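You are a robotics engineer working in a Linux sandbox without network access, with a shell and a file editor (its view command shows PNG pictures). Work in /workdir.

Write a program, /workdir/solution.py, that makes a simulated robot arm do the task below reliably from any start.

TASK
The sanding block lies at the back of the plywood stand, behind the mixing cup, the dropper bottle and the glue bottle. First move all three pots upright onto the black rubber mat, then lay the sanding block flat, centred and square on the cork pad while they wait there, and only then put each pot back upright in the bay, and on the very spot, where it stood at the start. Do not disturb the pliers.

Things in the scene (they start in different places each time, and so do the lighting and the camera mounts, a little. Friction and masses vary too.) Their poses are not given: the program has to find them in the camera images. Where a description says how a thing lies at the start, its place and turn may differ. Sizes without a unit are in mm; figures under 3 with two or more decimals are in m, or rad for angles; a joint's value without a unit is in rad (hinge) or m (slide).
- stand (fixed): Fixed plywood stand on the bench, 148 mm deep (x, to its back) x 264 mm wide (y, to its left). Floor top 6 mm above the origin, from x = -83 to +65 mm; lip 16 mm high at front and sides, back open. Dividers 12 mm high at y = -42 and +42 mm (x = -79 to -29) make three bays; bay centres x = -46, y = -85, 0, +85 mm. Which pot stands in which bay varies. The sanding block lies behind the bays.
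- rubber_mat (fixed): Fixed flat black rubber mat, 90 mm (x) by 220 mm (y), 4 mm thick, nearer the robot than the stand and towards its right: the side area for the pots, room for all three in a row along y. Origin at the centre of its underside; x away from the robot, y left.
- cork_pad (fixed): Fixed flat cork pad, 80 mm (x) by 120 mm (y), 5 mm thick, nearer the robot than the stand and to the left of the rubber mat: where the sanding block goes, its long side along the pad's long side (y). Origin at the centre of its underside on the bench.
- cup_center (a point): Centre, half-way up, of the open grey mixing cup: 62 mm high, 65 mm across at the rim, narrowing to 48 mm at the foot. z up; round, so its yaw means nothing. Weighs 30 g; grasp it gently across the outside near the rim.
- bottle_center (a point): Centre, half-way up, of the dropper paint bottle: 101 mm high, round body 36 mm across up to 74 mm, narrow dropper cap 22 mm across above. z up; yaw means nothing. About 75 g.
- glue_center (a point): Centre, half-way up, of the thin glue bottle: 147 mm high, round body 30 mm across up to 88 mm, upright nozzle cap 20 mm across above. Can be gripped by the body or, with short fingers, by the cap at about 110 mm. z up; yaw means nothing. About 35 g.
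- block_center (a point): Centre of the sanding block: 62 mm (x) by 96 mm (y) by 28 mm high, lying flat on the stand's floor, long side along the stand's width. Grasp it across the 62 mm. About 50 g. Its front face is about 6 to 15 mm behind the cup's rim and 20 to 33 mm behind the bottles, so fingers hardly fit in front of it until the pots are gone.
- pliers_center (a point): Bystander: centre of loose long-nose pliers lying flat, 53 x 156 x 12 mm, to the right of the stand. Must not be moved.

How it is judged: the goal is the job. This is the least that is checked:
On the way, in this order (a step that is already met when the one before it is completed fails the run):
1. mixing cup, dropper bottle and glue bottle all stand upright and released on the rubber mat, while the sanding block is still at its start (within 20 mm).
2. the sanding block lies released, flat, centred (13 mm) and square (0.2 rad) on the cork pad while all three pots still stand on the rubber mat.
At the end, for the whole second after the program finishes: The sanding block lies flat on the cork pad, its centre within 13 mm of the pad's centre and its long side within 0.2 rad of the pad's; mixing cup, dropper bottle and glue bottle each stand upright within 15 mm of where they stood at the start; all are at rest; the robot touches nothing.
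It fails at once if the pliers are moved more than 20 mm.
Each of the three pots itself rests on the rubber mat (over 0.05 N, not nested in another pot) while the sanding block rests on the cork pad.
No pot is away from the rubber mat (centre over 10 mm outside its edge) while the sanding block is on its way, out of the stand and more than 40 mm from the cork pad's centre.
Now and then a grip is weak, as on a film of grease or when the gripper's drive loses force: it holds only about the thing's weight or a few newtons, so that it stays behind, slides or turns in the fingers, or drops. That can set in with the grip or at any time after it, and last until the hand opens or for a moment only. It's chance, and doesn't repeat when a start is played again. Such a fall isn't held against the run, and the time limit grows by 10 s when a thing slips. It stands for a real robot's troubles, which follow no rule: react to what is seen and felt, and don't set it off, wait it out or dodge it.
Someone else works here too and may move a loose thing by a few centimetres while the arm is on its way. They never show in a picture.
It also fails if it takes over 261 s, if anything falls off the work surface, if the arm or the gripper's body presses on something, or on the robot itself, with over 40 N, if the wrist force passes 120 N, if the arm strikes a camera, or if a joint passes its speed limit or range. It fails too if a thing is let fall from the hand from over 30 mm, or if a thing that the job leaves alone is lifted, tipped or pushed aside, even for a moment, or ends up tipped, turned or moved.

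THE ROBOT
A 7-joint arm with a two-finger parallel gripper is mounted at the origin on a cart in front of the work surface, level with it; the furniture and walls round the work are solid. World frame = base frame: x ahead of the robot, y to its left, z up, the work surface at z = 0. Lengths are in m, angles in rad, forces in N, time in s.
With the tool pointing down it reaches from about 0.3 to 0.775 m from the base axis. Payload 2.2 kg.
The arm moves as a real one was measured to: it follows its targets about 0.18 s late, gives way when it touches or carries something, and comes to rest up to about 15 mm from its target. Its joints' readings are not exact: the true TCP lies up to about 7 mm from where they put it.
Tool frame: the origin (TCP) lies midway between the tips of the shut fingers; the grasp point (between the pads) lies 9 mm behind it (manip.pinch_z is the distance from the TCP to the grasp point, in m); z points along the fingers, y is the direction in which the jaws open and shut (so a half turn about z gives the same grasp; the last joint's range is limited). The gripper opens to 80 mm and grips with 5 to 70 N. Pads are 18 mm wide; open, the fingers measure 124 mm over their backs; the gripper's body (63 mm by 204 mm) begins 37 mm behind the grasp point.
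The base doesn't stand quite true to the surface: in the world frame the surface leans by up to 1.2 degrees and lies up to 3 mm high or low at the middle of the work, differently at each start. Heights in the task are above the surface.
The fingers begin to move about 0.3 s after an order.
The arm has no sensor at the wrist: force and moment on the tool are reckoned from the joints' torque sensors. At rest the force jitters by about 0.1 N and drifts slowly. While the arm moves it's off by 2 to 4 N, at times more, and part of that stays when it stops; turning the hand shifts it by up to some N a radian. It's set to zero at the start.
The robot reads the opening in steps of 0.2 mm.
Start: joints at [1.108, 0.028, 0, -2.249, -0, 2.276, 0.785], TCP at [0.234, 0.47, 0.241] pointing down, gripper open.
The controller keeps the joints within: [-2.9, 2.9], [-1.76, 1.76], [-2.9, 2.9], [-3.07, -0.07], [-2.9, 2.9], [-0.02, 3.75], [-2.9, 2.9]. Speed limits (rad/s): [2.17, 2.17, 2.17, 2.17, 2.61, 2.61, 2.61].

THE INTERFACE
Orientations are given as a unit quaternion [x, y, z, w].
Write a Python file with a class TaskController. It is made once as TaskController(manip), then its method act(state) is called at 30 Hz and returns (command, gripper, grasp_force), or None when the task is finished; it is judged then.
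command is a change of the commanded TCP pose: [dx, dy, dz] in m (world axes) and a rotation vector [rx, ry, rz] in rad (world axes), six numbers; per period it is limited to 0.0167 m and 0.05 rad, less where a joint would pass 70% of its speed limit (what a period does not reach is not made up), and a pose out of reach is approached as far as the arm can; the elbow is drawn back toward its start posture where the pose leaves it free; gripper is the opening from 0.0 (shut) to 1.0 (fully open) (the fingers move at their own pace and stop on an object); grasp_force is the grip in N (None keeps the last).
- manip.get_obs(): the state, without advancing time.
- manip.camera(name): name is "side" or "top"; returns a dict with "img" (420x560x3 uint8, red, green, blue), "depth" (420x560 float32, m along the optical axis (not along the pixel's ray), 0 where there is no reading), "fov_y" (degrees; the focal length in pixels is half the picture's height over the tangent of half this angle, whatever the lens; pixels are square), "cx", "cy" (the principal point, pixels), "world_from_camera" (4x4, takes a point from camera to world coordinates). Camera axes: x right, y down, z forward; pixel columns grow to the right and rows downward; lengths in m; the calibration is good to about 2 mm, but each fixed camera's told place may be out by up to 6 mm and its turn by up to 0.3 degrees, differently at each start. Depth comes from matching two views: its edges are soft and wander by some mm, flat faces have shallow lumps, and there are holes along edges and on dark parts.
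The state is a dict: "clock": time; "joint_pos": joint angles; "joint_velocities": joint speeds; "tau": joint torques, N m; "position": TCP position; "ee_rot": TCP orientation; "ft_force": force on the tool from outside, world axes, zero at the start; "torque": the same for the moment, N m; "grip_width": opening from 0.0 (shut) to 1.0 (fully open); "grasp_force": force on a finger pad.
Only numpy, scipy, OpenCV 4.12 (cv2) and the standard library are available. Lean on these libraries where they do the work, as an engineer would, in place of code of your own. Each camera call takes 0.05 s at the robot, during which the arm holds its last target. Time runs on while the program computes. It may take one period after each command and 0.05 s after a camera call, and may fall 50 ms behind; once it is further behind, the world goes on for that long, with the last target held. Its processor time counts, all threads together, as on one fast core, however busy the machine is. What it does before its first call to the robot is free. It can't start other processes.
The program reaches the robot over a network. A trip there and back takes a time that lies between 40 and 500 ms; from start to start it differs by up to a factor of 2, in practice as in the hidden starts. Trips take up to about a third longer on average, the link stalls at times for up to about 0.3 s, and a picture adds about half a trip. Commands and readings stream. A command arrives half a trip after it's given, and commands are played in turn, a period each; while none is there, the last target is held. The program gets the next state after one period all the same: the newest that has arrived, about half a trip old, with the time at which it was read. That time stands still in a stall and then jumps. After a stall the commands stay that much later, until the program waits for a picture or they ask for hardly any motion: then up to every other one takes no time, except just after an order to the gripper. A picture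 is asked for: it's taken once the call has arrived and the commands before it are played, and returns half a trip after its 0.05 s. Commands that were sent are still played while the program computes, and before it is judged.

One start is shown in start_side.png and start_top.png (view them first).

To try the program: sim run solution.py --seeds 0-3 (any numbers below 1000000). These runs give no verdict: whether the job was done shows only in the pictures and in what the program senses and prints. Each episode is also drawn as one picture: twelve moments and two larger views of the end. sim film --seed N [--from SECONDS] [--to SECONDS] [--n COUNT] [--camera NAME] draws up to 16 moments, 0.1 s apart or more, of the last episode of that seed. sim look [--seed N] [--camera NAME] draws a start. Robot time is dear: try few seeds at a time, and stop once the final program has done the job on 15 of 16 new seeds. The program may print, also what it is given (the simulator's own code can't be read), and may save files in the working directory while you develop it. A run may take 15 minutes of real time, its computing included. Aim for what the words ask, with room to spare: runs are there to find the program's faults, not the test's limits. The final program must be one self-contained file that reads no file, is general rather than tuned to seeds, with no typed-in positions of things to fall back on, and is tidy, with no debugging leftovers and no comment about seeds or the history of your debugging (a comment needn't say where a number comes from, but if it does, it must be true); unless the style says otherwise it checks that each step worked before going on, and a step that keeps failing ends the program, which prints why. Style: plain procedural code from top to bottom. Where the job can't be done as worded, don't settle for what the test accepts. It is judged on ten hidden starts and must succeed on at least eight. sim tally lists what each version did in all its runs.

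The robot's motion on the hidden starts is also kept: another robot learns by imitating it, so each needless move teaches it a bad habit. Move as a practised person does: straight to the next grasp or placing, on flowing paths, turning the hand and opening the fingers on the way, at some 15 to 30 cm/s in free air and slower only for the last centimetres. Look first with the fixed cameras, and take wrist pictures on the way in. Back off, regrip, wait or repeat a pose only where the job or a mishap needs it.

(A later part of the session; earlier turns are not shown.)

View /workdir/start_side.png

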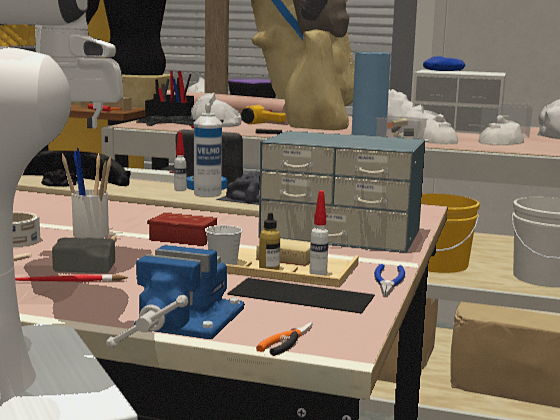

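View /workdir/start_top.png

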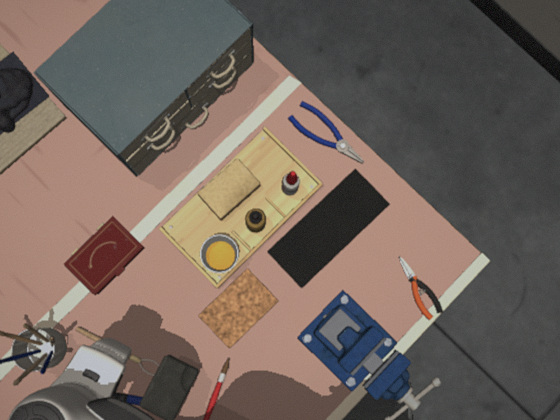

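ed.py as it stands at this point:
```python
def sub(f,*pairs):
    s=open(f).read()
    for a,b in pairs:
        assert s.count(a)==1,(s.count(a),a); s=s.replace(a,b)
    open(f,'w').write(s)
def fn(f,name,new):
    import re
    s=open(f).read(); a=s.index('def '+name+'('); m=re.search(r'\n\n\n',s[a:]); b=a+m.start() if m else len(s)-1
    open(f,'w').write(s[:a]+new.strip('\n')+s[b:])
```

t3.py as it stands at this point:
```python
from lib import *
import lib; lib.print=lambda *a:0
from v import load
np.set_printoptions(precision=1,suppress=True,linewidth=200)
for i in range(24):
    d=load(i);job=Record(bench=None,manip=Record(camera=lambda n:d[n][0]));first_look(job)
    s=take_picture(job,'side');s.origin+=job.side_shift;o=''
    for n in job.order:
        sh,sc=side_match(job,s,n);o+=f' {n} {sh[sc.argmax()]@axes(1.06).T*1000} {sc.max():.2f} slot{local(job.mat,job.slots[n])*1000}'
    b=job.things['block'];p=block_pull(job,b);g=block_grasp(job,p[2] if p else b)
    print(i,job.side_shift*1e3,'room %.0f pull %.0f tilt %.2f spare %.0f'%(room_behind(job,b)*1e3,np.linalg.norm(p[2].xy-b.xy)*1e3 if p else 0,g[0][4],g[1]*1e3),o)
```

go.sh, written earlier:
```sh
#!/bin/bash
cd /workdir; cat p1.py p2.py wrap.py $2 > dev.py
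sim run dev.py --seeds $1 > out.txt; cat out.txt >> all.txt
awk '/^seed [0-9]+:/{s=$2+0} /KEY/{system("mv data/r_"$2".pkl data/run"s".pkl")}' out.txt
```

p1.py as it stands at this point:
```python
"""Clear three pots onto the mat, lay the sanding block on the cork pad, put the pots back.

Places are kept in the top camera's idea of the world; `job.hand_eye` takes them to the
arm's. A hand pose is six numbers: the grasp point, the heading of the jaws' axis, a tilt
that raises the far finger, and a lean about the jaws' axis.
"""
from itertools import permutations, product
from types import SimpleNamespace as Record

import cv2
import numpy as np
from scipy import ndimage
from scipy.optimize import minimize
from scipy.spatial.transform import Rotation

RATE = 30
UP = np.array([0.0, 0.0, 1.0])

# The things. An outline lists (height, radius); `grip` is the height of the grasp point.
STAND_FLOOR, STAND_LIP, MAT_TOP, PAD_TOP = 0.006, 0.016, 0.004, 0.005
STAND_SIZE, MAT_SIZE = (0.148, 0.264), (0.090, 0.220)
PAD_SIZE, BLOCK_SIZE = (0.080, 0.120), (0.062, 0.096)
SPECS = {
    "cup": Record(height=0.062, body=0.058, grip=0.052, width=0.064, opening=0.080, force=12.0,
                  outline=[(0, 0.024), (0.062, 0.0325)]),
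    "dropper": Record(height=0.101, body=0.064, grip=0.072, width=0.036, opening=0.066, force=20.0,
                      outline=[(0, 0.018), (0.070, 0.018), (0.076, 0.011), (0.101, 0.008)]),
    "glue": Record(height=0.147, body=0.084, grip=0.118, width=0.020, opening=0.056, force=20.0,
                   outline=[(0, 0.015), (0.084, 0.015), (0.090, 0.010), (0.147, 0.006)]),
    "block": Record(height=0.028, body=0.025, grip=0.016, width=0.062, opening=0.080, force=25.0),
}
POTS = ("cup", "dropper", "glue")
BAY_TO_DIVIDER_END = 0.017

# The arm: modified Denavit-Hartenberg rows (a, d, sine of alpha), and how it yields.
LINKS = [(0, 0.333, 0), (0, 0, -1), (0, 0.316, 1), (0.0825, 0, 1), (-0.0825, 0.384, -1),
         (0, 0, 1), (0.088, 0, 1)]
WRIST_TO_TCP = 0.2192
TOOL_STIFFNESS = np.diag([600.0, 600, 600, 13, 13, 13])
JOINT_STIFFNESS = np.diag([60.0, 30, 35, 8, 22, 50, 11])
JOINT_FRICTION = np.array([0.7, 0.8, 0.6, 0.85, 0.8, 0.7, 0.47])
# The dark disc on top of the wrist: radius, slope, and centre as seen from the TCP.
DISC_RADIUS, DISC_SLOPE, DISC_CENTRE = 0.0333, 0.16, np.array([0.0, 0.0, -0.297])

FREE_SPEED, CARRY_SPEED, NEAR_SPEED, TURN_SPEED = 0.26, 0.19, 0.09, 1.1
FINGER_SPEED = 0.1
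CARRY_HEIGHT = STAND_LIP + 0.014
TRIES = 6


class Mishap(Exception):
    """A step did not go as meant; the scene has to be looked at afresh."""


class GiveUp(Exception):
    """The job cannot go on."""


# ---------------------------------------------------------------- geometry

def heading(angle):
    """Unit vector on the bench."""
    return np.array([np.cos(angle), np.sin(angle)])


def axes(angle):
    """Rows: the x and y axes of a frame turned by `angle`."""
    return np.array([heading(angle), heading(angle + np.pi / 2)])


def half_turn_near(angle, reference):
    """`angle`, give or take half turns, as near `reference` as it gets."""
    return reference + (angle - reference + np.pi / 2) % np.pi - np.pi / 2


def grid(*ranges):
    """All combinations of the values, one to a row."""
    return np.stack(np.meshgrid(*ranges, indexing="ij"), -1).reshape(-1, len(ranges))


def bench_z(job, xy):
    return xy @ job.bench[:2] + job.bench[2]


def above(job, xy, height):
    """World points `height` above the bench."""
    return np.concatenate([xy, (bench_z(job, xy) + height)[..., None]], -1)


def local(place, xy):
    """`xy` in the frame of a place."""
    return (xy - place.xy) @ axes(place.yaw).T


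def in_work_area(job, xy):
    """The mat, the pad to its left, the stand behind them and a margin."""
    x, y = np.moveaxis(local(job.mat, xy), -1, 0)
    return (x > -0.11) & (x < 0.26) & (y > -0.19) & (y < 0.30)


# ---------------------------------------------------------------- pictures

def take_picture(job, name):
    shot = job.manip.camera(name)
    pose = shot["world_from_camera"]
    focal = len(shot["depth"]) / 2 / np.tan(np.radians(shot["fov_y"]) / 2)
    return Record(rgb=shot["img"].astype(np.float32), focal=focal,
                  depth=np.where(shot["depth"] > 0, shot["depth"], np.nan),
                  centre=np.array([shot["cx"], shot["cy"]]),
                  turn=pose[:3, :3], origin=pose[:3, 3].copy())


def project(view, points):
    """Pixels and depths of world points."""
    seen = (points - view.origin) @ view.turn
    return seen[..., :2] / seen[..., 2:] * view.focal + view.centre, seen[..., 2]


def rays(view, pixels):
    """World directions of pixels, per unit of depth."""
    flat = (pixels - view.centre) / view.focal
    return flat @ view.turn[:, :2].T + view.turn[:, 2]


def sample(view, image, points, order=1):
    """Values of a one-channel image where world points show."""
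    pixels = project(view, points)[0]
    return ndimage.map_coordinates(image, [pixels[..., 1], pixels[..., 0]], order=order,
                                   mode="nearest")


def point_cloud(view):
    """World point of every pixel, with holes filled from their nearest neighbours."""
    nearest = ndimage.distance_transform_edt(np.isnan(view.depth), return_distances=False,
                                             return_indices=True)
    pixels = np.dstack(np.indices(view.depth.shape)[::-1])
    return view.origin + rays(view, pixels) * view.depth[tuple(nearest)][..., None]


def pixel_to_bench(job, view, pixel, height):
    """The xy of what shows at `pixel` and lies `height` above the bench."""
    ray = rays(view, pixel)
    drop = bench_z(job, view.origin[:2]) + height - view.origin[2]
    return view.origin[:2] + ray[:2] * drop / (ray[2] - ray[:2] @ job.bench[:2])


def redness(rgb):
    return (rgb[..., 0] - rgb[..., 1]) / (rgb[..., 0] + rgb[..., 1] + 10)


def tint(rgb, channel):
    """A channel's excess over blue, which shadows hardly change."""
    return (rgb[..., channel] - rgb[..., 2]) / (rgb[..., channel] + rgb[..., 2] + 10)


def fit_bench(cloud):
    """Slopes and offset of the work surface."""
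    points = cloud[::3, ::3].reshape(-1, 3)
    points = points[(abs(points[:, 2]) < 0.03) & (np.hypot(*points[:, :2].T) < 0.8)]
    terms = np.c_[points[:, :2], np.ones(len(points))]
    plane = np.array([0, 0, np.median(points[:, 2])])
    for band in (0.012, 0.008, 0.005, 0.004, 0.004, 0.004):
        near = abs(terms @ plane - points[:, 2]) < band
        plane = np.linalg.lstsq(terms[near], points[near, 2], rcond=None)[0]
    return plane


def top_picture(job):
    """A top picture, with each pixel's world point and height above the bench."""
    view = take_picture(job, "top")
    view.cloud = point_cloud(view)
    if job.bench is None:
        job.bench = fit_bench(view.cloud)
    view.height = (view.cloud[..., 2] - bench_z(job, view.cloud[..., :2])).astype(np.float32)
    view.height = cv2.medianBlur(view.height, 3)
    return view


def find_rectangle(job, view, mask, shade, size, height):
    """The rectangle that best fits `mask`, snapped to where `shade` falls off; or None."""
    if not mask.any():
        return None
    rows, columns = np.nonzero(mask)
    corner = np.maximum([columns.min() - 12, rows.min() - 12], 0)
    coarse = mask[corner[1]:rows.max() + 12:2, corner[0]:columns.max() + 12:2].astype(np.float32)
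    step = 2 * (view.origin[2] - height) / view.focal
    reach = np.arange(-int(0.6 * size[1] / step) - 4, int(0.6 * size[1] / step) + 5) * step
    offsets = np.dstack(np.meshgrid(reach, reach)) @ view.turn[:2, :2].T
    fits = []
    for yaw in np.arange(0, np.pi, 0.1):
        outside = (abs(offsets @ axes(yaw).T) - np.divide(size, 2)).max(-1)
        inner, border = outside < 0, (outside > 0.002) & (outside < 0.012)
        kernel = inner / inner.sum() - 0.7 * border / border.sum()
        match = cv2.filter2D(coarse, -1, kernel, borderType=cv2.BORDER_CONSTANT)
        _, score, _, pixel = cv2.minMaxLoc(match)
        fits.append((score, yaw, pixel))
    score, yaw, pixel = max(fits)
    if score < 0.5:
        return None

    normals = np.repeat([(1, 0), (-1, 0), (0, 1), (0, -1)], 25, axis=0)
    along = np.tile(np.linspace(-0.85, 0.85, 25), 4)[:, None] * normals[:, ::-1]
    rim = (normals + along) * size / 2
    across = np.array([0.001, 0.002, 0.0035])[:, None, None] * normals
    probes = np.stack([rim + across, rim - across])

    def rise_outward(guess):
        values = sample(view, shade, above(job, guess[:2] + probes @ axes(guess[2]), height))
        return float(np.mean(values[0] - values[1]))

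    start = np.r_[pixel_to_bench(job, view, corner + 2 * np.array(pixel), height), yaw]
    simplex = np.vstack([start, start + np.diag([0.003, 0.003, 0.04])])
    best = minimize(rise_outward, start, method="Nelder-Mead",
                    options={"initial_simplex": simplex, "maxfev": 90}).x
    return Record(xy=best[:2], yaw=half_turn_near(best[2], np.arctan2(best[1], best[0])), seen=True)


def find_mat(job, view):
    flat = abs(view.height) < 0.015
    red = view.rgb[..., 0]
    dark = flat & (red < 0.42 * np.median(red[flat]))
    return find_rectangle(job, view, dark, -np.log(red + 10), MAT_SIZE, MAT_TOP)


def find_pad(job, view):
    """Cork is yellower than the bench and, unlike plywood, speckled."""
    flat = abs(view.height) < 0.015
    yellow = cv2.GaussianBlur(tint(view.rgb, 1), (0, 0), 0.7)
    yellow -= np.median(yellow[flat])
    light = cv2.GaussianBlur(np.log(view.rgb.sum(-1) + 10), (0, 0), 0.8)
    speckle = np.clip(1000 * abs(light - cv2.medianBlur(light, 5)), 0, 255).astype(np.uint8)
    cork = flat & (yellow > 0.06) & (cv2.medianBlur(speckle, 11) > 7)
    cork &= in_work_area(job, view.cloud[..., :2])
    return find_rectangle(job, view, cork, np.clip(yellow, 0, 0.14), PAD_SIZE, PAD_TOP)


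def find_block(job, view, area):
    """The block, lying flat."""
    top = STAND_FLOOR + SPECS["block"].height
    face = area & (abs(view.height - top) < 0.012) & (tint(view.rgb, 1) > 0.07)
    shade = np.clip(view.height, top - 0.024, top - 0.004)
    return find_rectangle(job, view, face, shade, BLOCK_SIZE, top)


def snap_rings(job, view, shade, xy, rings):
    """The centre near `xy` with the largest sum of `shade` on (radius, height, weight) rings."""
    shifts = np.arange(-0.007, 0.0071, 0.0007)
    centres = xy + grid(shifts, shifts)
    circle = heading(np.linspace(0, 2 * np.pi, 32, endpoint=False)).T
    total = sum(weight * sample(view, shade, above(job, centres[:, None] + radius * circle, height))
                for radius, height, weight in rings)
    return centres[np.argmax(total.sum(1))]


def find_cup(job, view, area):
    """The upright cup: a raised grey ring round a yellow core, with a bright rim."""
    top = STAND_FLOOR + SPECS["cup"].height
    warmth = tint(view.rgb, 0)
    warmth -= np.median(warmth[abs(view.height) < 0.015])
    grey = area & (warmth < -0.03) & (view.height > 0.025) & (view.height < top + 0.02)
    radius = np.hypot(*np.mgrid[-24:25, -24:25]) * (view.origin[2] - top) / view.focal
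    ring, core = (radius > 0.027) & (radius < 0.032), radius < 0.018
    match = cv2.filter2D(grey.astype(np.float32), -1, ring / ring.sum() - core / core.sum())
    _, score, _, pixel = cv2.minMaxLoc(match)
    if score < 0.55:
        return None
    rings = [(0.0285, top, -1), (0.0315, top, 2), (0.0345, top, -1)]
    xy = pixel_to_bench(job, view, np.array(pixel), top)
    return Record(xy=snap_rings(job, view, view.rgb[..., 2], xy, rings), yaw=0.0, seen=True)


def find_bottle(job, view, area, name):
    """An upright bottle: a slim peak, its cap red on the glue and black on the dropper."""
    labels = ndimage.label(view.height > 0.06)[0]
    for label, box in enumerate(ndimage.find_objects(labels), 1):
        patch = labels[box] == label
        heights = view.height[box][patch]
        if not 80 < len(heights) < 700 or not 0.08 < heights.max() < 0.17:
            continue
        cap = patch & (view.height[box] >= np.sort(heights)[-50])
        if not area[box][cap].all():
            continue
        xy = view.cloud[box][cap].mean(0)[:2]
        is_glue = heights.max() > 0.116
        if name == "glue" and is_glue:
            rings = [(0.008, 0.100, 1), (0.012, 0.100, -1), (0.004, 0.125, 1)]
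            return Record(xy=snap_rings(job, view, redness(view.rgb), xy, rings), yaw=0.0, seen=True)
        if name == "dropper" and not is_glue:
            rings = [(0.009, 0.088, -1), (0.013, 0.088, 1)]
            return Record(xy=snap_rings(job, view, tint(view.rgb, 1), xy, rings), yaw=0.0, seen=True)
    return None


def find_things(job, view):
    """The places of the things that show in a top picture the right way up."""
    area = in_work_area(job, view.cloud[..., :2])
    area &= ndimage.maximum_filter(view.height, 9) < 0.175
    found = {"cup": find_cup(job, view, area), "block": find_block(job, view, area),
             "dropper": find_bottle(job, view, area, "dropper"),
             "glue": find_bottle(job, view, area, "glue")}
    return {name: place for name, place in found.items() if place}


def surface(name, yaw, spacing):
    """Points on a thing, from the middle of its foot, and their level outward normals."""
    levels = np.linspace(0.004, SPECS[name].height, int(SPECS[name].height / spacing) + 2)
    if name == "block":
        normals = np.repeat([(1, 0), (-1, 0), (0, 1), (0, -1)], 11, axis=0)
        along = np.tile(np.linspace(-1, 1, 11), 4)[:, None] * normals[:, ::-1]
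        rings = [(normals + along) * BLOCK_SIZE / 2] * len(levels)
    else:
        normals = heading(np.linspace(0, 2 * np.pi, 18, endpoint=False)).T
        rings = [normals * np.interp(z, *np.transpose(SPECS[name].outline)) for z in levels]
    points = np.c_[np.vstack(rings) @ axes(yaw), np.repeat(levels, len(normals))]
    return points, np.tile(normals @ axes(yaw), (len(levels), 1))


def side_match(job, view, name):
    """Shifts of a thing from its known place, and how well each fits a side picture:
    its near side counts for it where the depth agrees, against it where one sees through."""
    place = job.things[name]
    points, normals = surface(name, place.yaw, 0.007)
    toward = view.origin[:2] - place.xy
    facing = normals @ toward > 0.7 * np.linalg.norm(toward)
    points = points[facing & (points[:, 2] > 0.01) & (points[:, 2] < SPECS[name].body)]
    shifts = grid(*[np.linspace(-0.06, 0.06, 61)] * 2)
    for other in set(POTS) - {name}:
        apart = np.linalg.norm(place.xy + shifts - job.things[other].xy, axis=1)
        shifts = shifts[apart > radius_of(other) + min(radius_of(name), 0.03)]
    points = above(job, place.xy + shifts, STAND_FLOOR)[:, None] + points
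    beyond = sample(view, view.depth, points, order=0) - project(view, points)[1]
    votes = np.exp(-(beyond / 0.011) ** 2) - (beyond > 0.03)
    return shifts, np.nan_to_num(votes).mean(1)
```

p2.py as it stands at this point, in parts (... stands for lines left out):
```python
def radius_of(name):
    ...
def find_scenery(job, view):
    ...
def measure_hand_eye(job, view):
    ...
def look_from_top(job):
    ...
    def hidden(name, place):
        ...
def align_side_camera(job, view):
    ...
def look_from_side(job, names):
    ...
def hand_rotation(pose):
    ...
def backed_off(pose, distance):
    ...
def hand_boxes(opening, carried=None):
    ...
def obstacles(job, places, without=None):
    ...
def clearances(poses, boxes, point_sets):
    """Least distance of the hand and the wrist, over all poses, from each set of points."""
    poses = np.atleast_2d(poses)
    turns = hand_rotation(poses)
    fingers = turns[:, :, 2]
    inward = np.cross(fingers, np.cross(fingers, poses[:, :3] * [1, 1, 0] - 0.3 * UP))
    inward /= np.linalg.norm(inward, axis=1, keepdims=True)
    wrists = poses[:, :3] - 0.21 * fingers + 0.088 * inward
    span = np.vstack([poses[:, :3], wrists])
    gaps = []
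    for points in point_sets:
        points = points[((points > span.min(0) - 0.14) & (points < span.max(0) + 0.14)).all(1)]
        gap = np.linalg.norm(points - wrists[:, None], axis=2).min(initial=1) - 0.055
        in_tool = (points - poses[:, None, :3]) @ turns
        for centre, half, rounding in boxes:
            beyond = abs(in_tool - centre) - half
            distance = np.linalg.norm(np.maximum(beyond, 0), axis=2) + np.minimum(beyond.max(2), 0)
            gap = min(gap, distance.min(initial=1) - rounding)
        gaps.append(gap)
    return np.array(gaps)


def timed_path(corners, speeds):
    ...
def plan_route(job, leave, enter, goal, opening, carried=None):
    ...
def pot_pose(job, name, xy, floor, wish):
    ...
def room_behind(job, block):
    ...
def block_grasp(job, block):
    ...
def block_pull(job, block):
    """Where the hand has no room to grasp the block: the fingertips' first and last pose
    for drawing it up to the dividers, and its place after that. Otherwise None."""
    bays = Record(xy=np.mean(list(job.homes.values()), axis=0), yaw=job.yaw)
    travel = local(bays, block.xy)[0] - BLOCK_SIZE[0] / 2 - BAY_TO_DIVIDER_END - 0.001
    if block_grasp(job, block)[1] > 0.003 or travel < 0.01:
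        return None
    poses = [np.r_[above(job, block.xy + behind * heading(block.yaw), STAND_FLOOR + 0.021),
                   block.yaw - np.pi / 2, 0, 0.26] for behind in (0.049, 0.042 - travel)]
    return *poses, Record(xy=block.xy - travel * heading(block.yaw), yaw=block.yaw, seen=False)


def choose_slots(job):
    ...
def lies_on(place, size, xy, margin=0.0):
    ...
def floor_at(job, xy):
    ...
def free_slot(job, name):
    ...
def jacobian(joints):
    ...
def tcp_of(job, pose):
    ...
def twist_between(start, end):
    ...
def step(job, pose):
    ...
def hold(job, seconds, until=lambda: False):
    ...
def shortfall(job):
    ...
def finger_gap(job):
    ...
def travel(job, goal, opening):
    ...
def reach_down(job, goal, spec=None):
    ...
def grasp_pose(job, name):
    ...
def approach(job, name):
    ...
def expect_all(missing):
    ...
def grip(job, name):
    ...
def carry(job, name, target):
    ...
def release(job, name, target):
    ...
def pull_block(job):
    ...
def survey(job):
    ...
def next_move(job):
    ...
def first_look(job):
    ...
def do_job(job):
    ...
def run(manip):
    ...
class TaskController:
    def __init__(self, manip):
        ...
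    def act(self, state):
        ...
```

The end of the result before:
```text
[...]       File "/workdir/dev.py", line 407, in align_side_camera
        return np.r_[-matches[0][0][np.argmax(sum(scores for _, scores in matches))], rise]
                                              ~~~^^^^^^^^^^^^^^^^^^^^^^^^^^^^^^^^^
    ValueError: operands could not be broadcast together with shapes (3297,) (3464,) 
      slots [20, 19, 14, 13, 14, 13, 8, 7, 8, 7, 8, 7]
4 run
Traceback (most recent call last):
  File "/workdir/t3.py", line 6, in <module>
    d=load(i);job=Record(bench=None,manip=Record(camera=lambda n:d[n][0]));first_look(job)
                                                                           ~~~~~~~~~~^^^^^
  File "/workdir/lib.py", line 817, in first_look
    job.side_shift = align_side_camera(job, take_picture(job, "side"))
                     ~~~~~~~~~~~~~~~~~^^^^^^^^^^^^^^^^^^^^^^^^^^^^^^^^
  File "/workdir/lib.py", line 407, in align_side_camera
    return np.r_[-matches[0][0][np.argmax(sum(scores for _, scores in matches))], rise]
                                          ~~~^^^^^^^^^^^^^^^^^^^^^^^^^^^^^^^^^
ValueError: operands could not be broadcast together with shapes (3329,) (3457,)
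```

```bash
cd /workdir; python3 - <<'E'
from ed import *
sub('p1.py',("""    for other in set(POTS) - {name}:
        apart = np.linalg.norm(place.xy + shifts - job.things[other].xy, axis=1)
        shifts = shifts[apart > radius_of(other) + min(radius_of(name), 0.03)]
""",""),("    return shifts, np.nan_to_num(votes).mean(1)","""    scores = np.nan_to_num(votes).mean(1)
    for other in set(POTS) - {name}:
        apart = np.linalg.norm(place.xy + shifts - job.things[other].xy, axis=1)
        scores[apart < radius_of(other) + min(radius_of(name), 0.03)] = -1
    return shifts, scores"""))
E
cat p1.py p2.py > lib.py; python3 t3.py
```

```text
0 [ 2.  -4.   6.2] room 89 pull 0 tilt 0.21 spare 3  dropper [ 1.  -1.7] 0.79 slot[ 0. 74.] glue [ 2.7 -0.8] 0.82 slot[0. 0.] cup [0. 0.] 0.92 slot[  0. -74.]
1 [-8.  10.  -1.1] room 98 pull 0 tilt 0.15 spare 7  glue [1.7 1. ] 0.80 slot[-0. 74.] cup [1.7 1. ] 0.87 slot[0. 0.] dropper [ 1.  -1.7] 0.86 slot[ -0. -74.]
2 [ 4.  -8.   4.8] room 101 pull 0 tilt 0.12 spare 8  glue [0. 0.] 0.78 slot[ 0. 74.] cup [-1.7 -1. ] 0.89 slot[0. 0.] dropper [-0.8 -2.7] 0.85 slot[ -0. -74.]
3 [-6.  -6.   6.4] room 121 pull 0 tilt 0.00 spare 21  cup [2.5 3.7] 0.50 slot[ 0. 74.] glue [1.7 1. ] 0.76 slot[0. 0.] dropper [-2.7  0.8] 0.81 slot[  0. -74.]
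4 [-4.   2.   0.5] room 150 pull 0 tilt 0.00 spare 50  glue [0. 0.] 0.84 slot[-0. 74.] cup [ 2.7 -0.8] 0.90 slot[0. 0.] dropper [ 2.7 -0.8] 0.92 slot[  0. -74.]
5 [ 2.  -4.  -1.5] room 116 pull 0 tilt 0.00 spare 16  dropper [-2.7  0.8] 0.83 slot[ 0. 74.] glue [3.5 2. ] 0.84 slot[0. 0.] cup [ 1.  -1.7] 0.92 slot[ -0. -74.]
6 [ -8.  -10.   -2.8] room 108 pull 0 tilt 0.00 spare 8  cup [ 2.7 -0.8] 0.71 slot[ 0. 74.] glue [-1.7 -1. ] 0.78 slot[0. 0.] dropper [-2.   3.5] 0.90 slot[ -0. -74.]
7 [ 4.  -6.   1.5] room 124 pull 0 tilt 0.00 spare 24  cup [ 5.4 -1.5] 0.71 slot[ 0. 74.] dropper [0. 0.] 0.87 slot[0. 0.] glue [-1.   1.7] 0.87 slot[  0. -74.]
8 [-4.   4.  -1.6] room 134 pull 0 tilt 0.00 spare 34  cup [ 7.2 -0.6] 0.33 slot[ 0. 74.] dropper [0. 0.] 0.88 slot[0. 0.] glue [3.5 2. ] 0.75 slot[ -0. -74.]
9 [12. -4.  5.] room 89 pull 0 tilt 0.21 spare 3  dropper [0. 0.] 0.86 slot[ 0. 74.] cup [1.7 1. ] 0.87 slot[0. 0.] glue [0. 0.] 0.74 slot[ -0. -74.]
10 [-0.  -4.  -2.3] room 125 pull 0 tilt 0.00 spare 25  dropper [0. 0.] 0.61 slot[-0. 74.] glue [-0.8 -2.7] 0.71 slot[0. 0.] cup [0. 0.] 0.90 slot[  0. -74.]
11 [-10.   -6.   -2.3] room 138 pull 0 tilt 0.00 spare 38  glue [5.2 2.9] 0.39 slot[ 0. 74.] cup [1.7 1. ] 0.94 slot[0. 0.] dropper [0. 0.] 0.92 slot[ -0. -74.]
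12 [ 6.  -4.  -0.1] room 73 pull 25 tilt 0.15 spare 8  cup [-5.4  1.5] 0.87 slot[-13.  74.] glue [0. 0.] 0.76 slot[-13.  -0.] dropper [0. 0.] 0.91 slot[-13. -74.]
13 [ 6. -0. -1.] room 121 pull 0 tilt 0.00 spare 21  dropper [0. 0.] 0.66 slot[ 0. 74.] cup [-1.7 -1. ] 0.87 slot[0. 0.] glue [0. 0.] 0.74 slot[  0. -74.]
14 [-0.  8.  7.] room 100 pull 0 tilt 0.12 spare 8  cup [0. 0.] 0.91 slot[-0. 74.] dropper [-1.7 -1. ] 0.91 slot[0. 0.] glue [0. 0.] 0.69 slot[  0. -74.]
15 [-2.   2.   4.6] room 120 pull 0 tilt 0.00 spare 20  dropper [0. 0.] 0.93 slot[-0. 74.] glue [0. 0.] 0.80 slot[0. 0.] cup [-2.   3.5] 0.96 slot[ -0. -74.]
16 [-6.  -6.   1.4] room 111 pull 0 tilt 0.00 spare 11  cup [4.5 0.2] 0.77 slot[ 0. 74.] dropper [-1.7 -1. ] 0.93 slot[0. 0.] glue [3.5 2. ] 0.74 slot[ -0. -74.]
17 [-2.  -0.   4.5] room 128 pull 0 tilt 0.00 spare 28  cup [ 2.9 -5.2] 0.93 slot[ 0. 74.] glue [ 3.7 -2.5] 0.77 slot[0. 0.] dropper [0.8 2.7] 0.91 slot[  0. -74.]
18 [  6.    4.  -15.3] room 97 pull 0 tilt 0.18 spare 9  dropper [1.7 1. ] 0.85 slot[ 0. 74.] glue [0. 0.] 0.84 slot[0. 0.] cup [ 2.7 -0.8] 0.96 slot[ -0. -74.]
19 [ 4.  4. -2.] room 129 pull 0 tilt 0.00 spare 29  dropper [-1.   1.7] 0.37 slot[-0. 74.] glue [-1.7 -1. ] 0.84 slot[0. 0.] cup [-1.7 -1. ] 0.90 slot[ -0. -74.]
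20 [ -4.  -10.    7.8] room 118 pull 0 tilt 0.00 spare 18  dropper [1.7 1. ] 0.93 slot[ 0. 74.] cup [0.8 2.7] 0.91 slot[0. 0.] glue [ 1.  -1.7] 0.78 slot[ -0. -74.]
21 [ 8.  6. 18.] room 70 pull 22 tilt 0.21 spare 5  glue [0.8 2.7] 0.69 slot[-13.  74.] dropper [0. 0.] 0.87 slot[-13.   0.] cup [0. 0.] 0.92 slot[-13. -74.]
22 [-2.  -6.  -3.7] room 143 pull 0 tilt 0.00 spare 43  glue [-3.5 -2. ] 0.41 slot[-0. 74.] dropper [0. 0.] 0.84 slot[0. 0.] cup [0. 0.] 0.91 slot[  0. -74.]
23 [ 4.  -4.  -0.6] room 64 pull 25 tilt 0.21 spare 2  cup [-1.7 -1. ] 0.89 slot[-13.  74.] glue [1.7 1. ] 0.72 slot[-13.  -0.] dropper [1.7 1. ] 0.88 slot[-13. -74.]
```

```bash
cd /workdir; python3 - <<'E'
from ed import *
sub('p2.py',("    span = np.vstack","    wrists = np.vstack([wrists + aside * np.cross(fingers, inward) for aside in (0, 0.035, 0.07)])\n    span = np.vstack"),("[1] > 0.003 or","[1] > 0.005 or"))
E
cat p1.py p2.py > lib.py; python3 t3.py | grep -v 'pull 0' && ./go.sh 20-23; grep -v -e 'hover err' -e '^      side' out.txt
```

```text
0 [ 2.  -4.   6.2] room 89 pull 24 tilt 0.00 spare 13  dropper [ 1.  -1.7] 0.79 slot[ 0. 74.] glue [ 2.7 -0.8] 0.82 slot[0. 0.] cup [0. 0.] 0.92 slot[  0. -74.]
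9 [12. -4.  5.] room 89 pull 26 tilt 0.00 spare 16  dropper [0. 0.] 0.86 slot[ 0. 74.] cup [1.7 1. ] 0.87 slot[0. 0.] glue [0. 0.] 0.74 slot[ -0. -74.]
12 [ 6.  -4.  -0.1] room 73 pull 25 tilt 0.15 spare 8  cup [-5.4  1.5] 0.87 slot[-13.  74.] glue [0. 0.] 0.76 slot[-13.  -0.] dropper [0. 0.] 0.91 slot[-13. -74.]
21 [ 8.  6. 18.] room 70 pull 22 tilt 0.21 spare 5  glue [0.8 2.7] 0.69 slot[-13.  74.] dropper [0. 0.] 0.87 slot[-13.   0.] cup [0. 0.] 0.92 slot[-13. -74.]
23 [ 4.  -4.  -0.6] room 64 pull 25 tilt 0.21 spare 2  cup [-1.7 -1. ] 0.89 slot[-13.  74.] glue [1.7 1. ] 0.72 slot[-13.  -0.] dropper [1.7 1. ] 0.88 slot[-13. -74.]
seed 20: ran (53.84 s, 2.36 s of it while the program computed)
  peaks (forces smoothed over 0.04 s; joint_speed as a share of its limit): {'wrist_N': 11.85, 'joint_speed': 0.55}
  printed:
      slots [20, 19, 14, 13, 14, 13, 8, 7, 8, 7, 8, 7]
    ['dropper', 'cup', 'glue'] room 0.1177454540718445 1553 [ -4.  -10.    8.5]
    0.0 dropper
      route 0 0 0 [16. 16. 16. 16. 16.]
      disc [1.  5.4 1.8] 0.66
      top glue [ 0.3 -0.2] True 0.0
      grip 35.2 20.2 [ 1.3 -0.1  0.9  7.   3.   5.6] 1.0
      route 0 -0.025 2 [16. 16. 16. 16.]
      disc [1.2 6.3 2.1] 0.59
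      top block [-0.3  1.1] True 0.01
      top glue [-0.1  0.3] True 0.0
      release [-0.5  0.   0.3  2.6 -4.1  8.6] 0.0
    8.8 cup
      route 0 0 0 [16.  13.8 16.   0.9 16. ]
      grip 63.5 12.0 [ 1.4 -0.1  0.8  6.1  1.1  4. ] 0.1
      route 0.075 0 26 [16.   2.4 15.5 15.4]
      disc [2.  5.6 0.3] 0.55
      top block [-1.4 -1.1] True 0.07
      release [ 2.4  0.6 -0.6  2.8 -3.7 10.1] 0.3
    16.4 glue
      route 0 0.04 3 [16.   4.6 16.  16.  15.7]
      grip 19.4 20.0 [1.1 0.7 1.5 6.9 0.5 2.5] 0.5
      route 0 0.025 1 [16. 16. 16. 16.]
      disc [ 1.9  5.9 -0.1] 0.51
      top block [0.8 1. ] True -0.06
      release [-1.1 -0.5 -1.5 -1.  -0.2  8.4] 0.3
    22.4 block
      route 0 0.04 3 [16.  16.  14.5 16.   1.4]
      grip 61.6 24.9 [0.2 1.9 0.2 6.  2.  1.1] 1.6
      route 0 0 0 [16. 16. 16. 16.]
      disc [1.3 6.2 1.6] 0.59
      top cup [-1.2  1.2] False 0.0
      top dropper [ 1.2 -1.5] False 0.0
      top glue [1.5 0.7] False 0.0
      release [-1.  -0.9 -0.1  4.4 -0.5  2. ] 1.9
    29.1 glue
      route 0.015 0 1 [16. 16.  6. 16. 16.]
      disc [1.7 4.2 0.1] 0.52
      top block [-1.6 -2. ] False 0.04
      grip 19.4 19.7 [ 0.7 -0.3  1.4  5.8 -1.2  4.8] 0.9
      route 0 -0.025 2 [16. 16. 16. 16.]
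      disc [1.6 4.1 1.5] 0.65
      release [-0.2  0.4 -1.5  5.5  2.3  4.7] -0.1
    36.5 cup
      route 0 0 0 [16.  12.1 16.  16.   2.9]
      grip 63.0 11.9 [ 1.1  1.3  2.5  1.1 -5.3  7.1] 0.8
      route 0.075 0 26 [16.  16.   9.9 16. ]
      disc [1.7 5.6 1. ] 0.66
      release [ 2.2  0.9 -0.6  3.3 -2.1  3.1] -0.9
    44.1 dropper
      route 0.03 0 2 [16.   4.7 16.  14.  16. ]
      grip 35.2 20.2 [ 0.5  2.5  2.2 -1.7 -3.3 13.4] 2.7
      route 0.03 0.025 13 [16. 16. 16. 16.]
      disc [1.2 5.7 1.7] 0.66
      top glue [-0.5  1.7] False 0.0
      release [ 1.9  1.5 -0.8  3.6 -1.5  1.4] -0.1
    Done: the block is on the pad and the pots are back in their bays.
    KEY 3446481
seed 21: ran (66.45 s, 1.83 s of it while the program computed)
  peaks (forces smoothed over 0.04 s; joint_speed as a share of its limit): {'wrist_N': 9.07, 'joint_speed': 0.56}
  printed:
      slots [10, 15, 4, 9, 4, 13, -15, -4, -2, 7, -15, -4]
    ['glue', 'dropper', 'cup'] room 0.06951237280996202 1705 [ 8.   6.  19.3]
    0.0 glue
      route 0 0 0 [16. 16. 16. 16. 16.]
      disc [-2.9 -2.9 -5.2] 0.57
      top cup [-0.7 -0.3] True 0.0
      grip 19.4 19.8 [-0.4 -1.   0.8  7.2  4.   5.3] -0.6
      route 0 0 0 [16. 16. 16. 16.]
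      disc [-3.2 -3.7 -5.8] 0.55
      top cup [0.7 0.3] True 0.0
      top block [-0.4  0.7] True -0.02
      release [-1.7  1.3 -1.6  0.4 -0.  12. ] -0.7
    8.7 dropper
      route 0 0 0 [16.  16.  16.  16.   1.3]
      grip 35.2 20.2 [-0.   2.1  1.1  8.   1.5  2. ] 0.5
      route 0 0 0 [16. 16. 16. 16.]
      disc [-2.5 -4.1 -6.2] 0.57
      top block [-0.   0.9] True 0.03
      release [-2.7  0.2 -0.8  1.  -3.6 10.4] 2.0
    14.5 cup
      route 0 0 0 [16.  13.9 16.   1.2 16. ]
      grip 63.3 12.0 [0.9 0.4 0.4 5.6 0.9 2. ] 0.4
      route 0 0 0 [16. 16. 16. 16.]
      disc [-2.  -4.6 -6. ] 0.56
      top block [-0.4 -1.6] True -0.03
      release [-2.9  1.  -0.8  0.5 -3.8 12.2] 1.8
    20.2 block
      route 0.075 0 8 [16.   4.7 13.1 16.  16. ]
    26.7 block
      route 0 0 0 [13.7 16.   1.6 16.  14.5]
      grip 42.4 16.3 [ -4.3  -1.1  -9.  -10.   12.   13.8] 8.5
      route 0 -0.05 5 [11.9 16.  16.  13.6]
    Looking again: the block slipped from the fingers.
      route 0 0 0 [16.  16.  11.3 16.  16. ]
      top cup [ 5.1 -2.4] False 0.0
      top block [19.9  4.7] False -0.03
      top dropper [ 4.4 -1.6] False 0.0
      top glue [-0.6  0.7] False 0.0
    36.1 block
      route 0 0 0 [16.  16.  13.1 16.  16. ]
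    41.1 block
      route 0 0 0 [12.5 16.   1.6 16.  14.7]
      grip 42.4 16.5 [ -4.9  -1.4  -9.1 -10.   13.   13.9] 8.1
      route 0 -0.05 5 [10.8 16.  16.  15.6]
    Looking again: the block slipped from the fingers.
      route 0 0 0 [16.  16.  11.7 16.  16. ]
      top cup [0. 0.] True 0.0
      top block [18.1  3.5] False 0.01
      top dropper [-0.4  0.3] True 0.0
      top glue [ 0.3 -0.1] True 0.0
    50.5 block
      route 0 0 0 [16.  16.  13.1 16.  16. ]
    55.4 block
      route 0 0 0 [12.4 16.   1.6 16.  15. ]
      grip 42.4 16.5 [-4.6 -1.5 -8.8 -9.7 12.7 13.6] 8.9
      route 0 -0.025 2 [10.8 16.  16.  16. ]
    Looking again: the block slipped from the fingers.
      route 0 0 0 [16.  16.  11.3 16.  16. ]
      top cup [0. 0.] True 0.0
      top block [ 8.9 13.8] False -0.04
      top dropper [ 0.5 -0. ] True 0.0
      top glue [-0.6 -0.3] True 0.0
    64.8 block
    Stopped: the block will not get to its place.
    KEY 3788989
seed 22: ran (50.83 s, 1.83 s of it while the program computed)
  peaks (forces smoothed over 0.04 s; joint_speed as a share of its limit): {'wrist_N': 10.23, 'joint_speed': 0.54}
  printed:
      slots [20, 19, 14, 13, 14, 13, 8, 7, 8, 7, 8, 7]
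    ['glue', 'dropper', 'cup'] room 0.14297769408720779 1439 [-2.  -6.  -2.7]
    0.0 glue
      route 0 0 0 [16. 16. 16. 16. 16.]
      disc [1.3 2.8 5.1] 0.61
      top cup [0.3 0.3] True 0.0
      top dropper [0.1 0.2] True 0.0
      grip 19.4 20.0 [0.8 0.9 1.5 5.9 0.9 6.3] -1.6
      route 0 0 0 [16. 16. 16. 16.]
      disc [1.9 3.1 4.5] 0.59
      top cup [-0.5 -0. ] True 0.0
      top block [-1.3  0.3] True 0.02
      release [-0.5 -1.6 -0.9  0.2  0.7  7.1] -2.6
    8.7 dropper
      route 0 0 0 [16.  16.  16.  16.   1.3]
      grip 35.2 20.0 [0.8 1.3 1.4 7.6 0.9 3. ] -0.6
      route 0 0 0 [16. 16. 16. 16.]
      disc [2.3 3.1 3.6] 0.6
      top block [0.9 0.1] True -0.03
      release [-1.6  0.3 -0.4  1.5 -4.4 10.2] 1.0
    14.6 cup
      route 0 0 0 [16.  13.8 16.   1.4 16. ]
      grip 63.5 8.0 [ 1.1 -0.   0.8 10.8  2.  -2.7] 1.3
      route 0 0 0 [16. 16. 16. 16.]
      disc [2.6 2.9 4.5] 0.6
      top block [-2.3 -0.1] True 0.02
      release [-1.6  0.8 -0.6  1.3 -4.1 10.2] 0.5
    20.1 block
      route 0.075 0 8 [16.   4.5 14.5 16.  16. ]
      grip 61.6 25.0 [0.3 0.9 0.2 5.  3.5 5.7] -0.1
      route 0 0 0 [16. 16. 16. 16.]
      disc [1.7 2.6 3.4] 0.59
      top cup [ 2.3 -1.2] False 0.0
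      top dropper [ 2.1 -1.9] False 0.0
      top glue [1.  1.3] False 0.0
      release [-1.2  0.4 -0.2  3.  -1.1  3.1] -1.7
    27.8 cup
      route 0.1 0 13 [16.  12.   5.9 16.  16. ]
      disc [2.7 3.1 5. ] 0.59
      top block [ 0.1 -2.7] False -0.01
      grip 63.0 12.0 [ 1.6 -0.8  1.   6.2 -1.6  5. ] -1.1
      route 0 0 0 [16. 16. 16. 16.]
      disc [2.4 3.2 4.3] 0.6
      release [ 3.  -1.7 -0.5  5.7 -1.4 -1.5] -1.6
    35.9 dropper
      route 0.015 0 1 [16.   4.5 16.  16.  16. ]
      grip 35.2 20.0 [ 1.5 -0.3  2.2  2.8 -3.6  9.7] -3.9
      route 0 0 0 [16. 16. 16. 16.]
      disc [2.4 2.4 3.6] 0.59
      release [ 1.7  1.7 -0.3  5.7 -0.7  3.2] -0.6
    41.7 glue
      route 0.03 0 2 [16.  16.  16.   3.1 16. ]
      grip 19.4 20.0 [-1.5  2.5  1.4 -0.1 -2.5 14.5] -0.3
      route 0 -0.025 2 [16. 16. 16. 16.]
      disc [1.7 2.6 3.2] 0.62
      top cup [-0.2  1.2] False 0.0
      top dropper [-0. -2.] False 0.0
      release [ 1.7  1.2 -0.2  4.7  0.7  3.2] -3.5
    Done: the block is on the pad and the pots are back in their bays.
    KEY 3686004
seed 23: ran (82.03 s, 2.44 s of it while the program computed)
  peaks (forces smoothed over 0.04 s; joint_speed as a share of its limit): {'wrist_N': 23.93, 'joint_speed': 0.54}
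  printed:
      slots [-3, 8, -9, 2, 4, 7, -3, 7, -2, 1, -3, 7]
    ['cup', 'glue', 'dropper'] room 0.06372376177357246 1730 [ 4. -4. -2.]
    0.0 cup
      route 0 0 0 [16.  13.8 16.  16.  16. ]
      disc [-1.2  4.1  5.4] 0.64
      top dropper [0.  0.3] True 0.0
      grip 62.6 12.0 [ 0.   2.4  0.7  0.8 -1.3 17.6] -1.1
      route 0 0 0 [16. 16. 16. 16.]
      disc [-0.5  3.8  3.5] 0.6
      top block [1.2 0.2] True -0.01
      top dropper [-0.1 -0.4] True 0.0
      release [-3.1  1.9  0.2  2.3 -3.2 13.8] 1.3
    10.2 glue
      route 0 0.04 3 [16.   4.4 16.  16.  16. ]
      grip 19.4 20.0 [-0.7  1.5  1.   0.2  0.2 11.3] -0.2
      route 0 0.025 1 [16. 16. 16. 16.]
      disc [-0.1  4.4  4.7] 0.62
      top block [-0.3  4.7] True 0.01
      release [-1.6  0.6 -1.3 -0.3  0.5 11.3] -0.6
    17.0 dropper
      route 0 0 0 [16.  16.  16.  16.   0.9]
      grip 35.2 20.0 [ 1.5 -0.5  1.2 11.5  1.2 -3.6] 1.2
      route 0 0 0 [16. 16. 16. 16.]
      disc [0.7 4.8 2.6] 0.59
      top block [-0.4 -5.2] True -0.04
      release [-2.4 -0.1 -0.1  1.3 -3.9  9. ] 1.0
    23.6 block
      route 0.1 0 13 [11.1 16.  13.8  1.5 16. ]
    30.9 block
      route 0 0 0 [10.3 14.4  1.7 16.  16. ]
      grip 80.0 21.1 [  1.3   4.2 -22.7  -0.6   2.3  20.5] 35.7
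    Looking again: the fingers did not get hold of the block.
      route 0 0 0 [ 6.2  5.   1.6 16.  16. ]
      disc [-3.6  3.3  4.8] 0.34
      top cup [ 0.1 -2.6] False 0.0
      top block [-4.6  0.7] False -0.01
      top dropper [ 2.4 -2.4] False 0.0
      top glue [-0.  -2.3] False 0.0
    38.4 block
      route 0 0 0 [14.7 12.3 16.  16.  16. ]
      grip 57.2 16.7 [-3.5 -2.3 -9.  -9.8 11.3 14.2] 9.5
      route 0 0 0 [ 7.9  3.1 16.  16. ]
    Looking again: the block slipped from the fingers.
      route 0 0 0 [16. 16. 16. 16. 16.]
      disc [-3.3  3.1  4.5] 0.34
      top cup [ 0.6 -0. ] True 0.0
      top block [-36.2  79.8] True 0.02
      top dropper [0.4 0.1] True 0.0
      top glue [ 0.1 -0.7] True 0.0
    49.4 block
      route 0 0 0 [16.  16.  14.5 16.  16. ]
      grip 67.2 25.4 [  5.1   5.6   1.7  22.4 -16.   16.4] 3.7
      route 0 0 0 [16. 16. 16. 16.]
      disc [-2.5  2.8  3.8] 0.61
      top cup [-0.  -0.4] True 0.0
      top dropper [-0.3  0.1] True 0.0
      top glue [0.1 0.3] True 0.0
      release [ 4.3  3.1 -0.5 13.  -6.6 -0.5] 8.3
    56.3 dropper
      route 0.075 0 8 [16.  16.   5.8 16.  16. ]
      disc [0.8 3.9 4.3] 0.6
      top block [0.2 1. ] False -0.04
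      grip 34.9 20.0 [ 1.7 -0.8  1.2  8.6 -1.4  4.7] -1.5
      route 0 0 0 [16. 16. 16. 16.]
      disc [0.1 4.7 5.2] 0.58
      release [ 3.3 -1.6 -0.5  6.6 -2.3 -1.2] 1.1
    64.7 glue
      route 0.03 0 2 [16.  16.  16.   2.9 16. ]
      grip 19.4 20.0 [-1.3  1.6  1.1 -0.5 -1.6 10.9] 0.5
      route 0 -0.025 2 [16. 16. 16. 16.]
      disc [0.4 2.9 4.6] 0.61
      release [ 2.1  3.  -0.   6.1 -0.7  6.5] -0.9
    71.6 cup
      route 0 0 0 [16. 12. 16. 16.  3.]
      grip 62.3 11.9 [-0.6 -0.7  2.6  0.4 -4.6 10.6] -0.2
      route 0.03 0 8 [16.  13.8 16.  16. ]
      disc [-1.   4.2  3.9] 0.63
      top dropper [-1.2  1. ] False 0.0
      release [ 2.   1.4 -0.5  4.8 -1.1  2.6] -0.9
    Done: the block is on the pad and the pots are back in their bays.
    KEY 3282771
seed 20 drawn, picture: /workdir/pics/film_36_20.png
seed 21 drawn, picture: /workdir/pics/film_36_21.png
seed 22 drawn, picture: /workdir/pics/film_36_22.png
seed 23 drawn, picture: /workdir/pics/film_36_23.png
4 run
```

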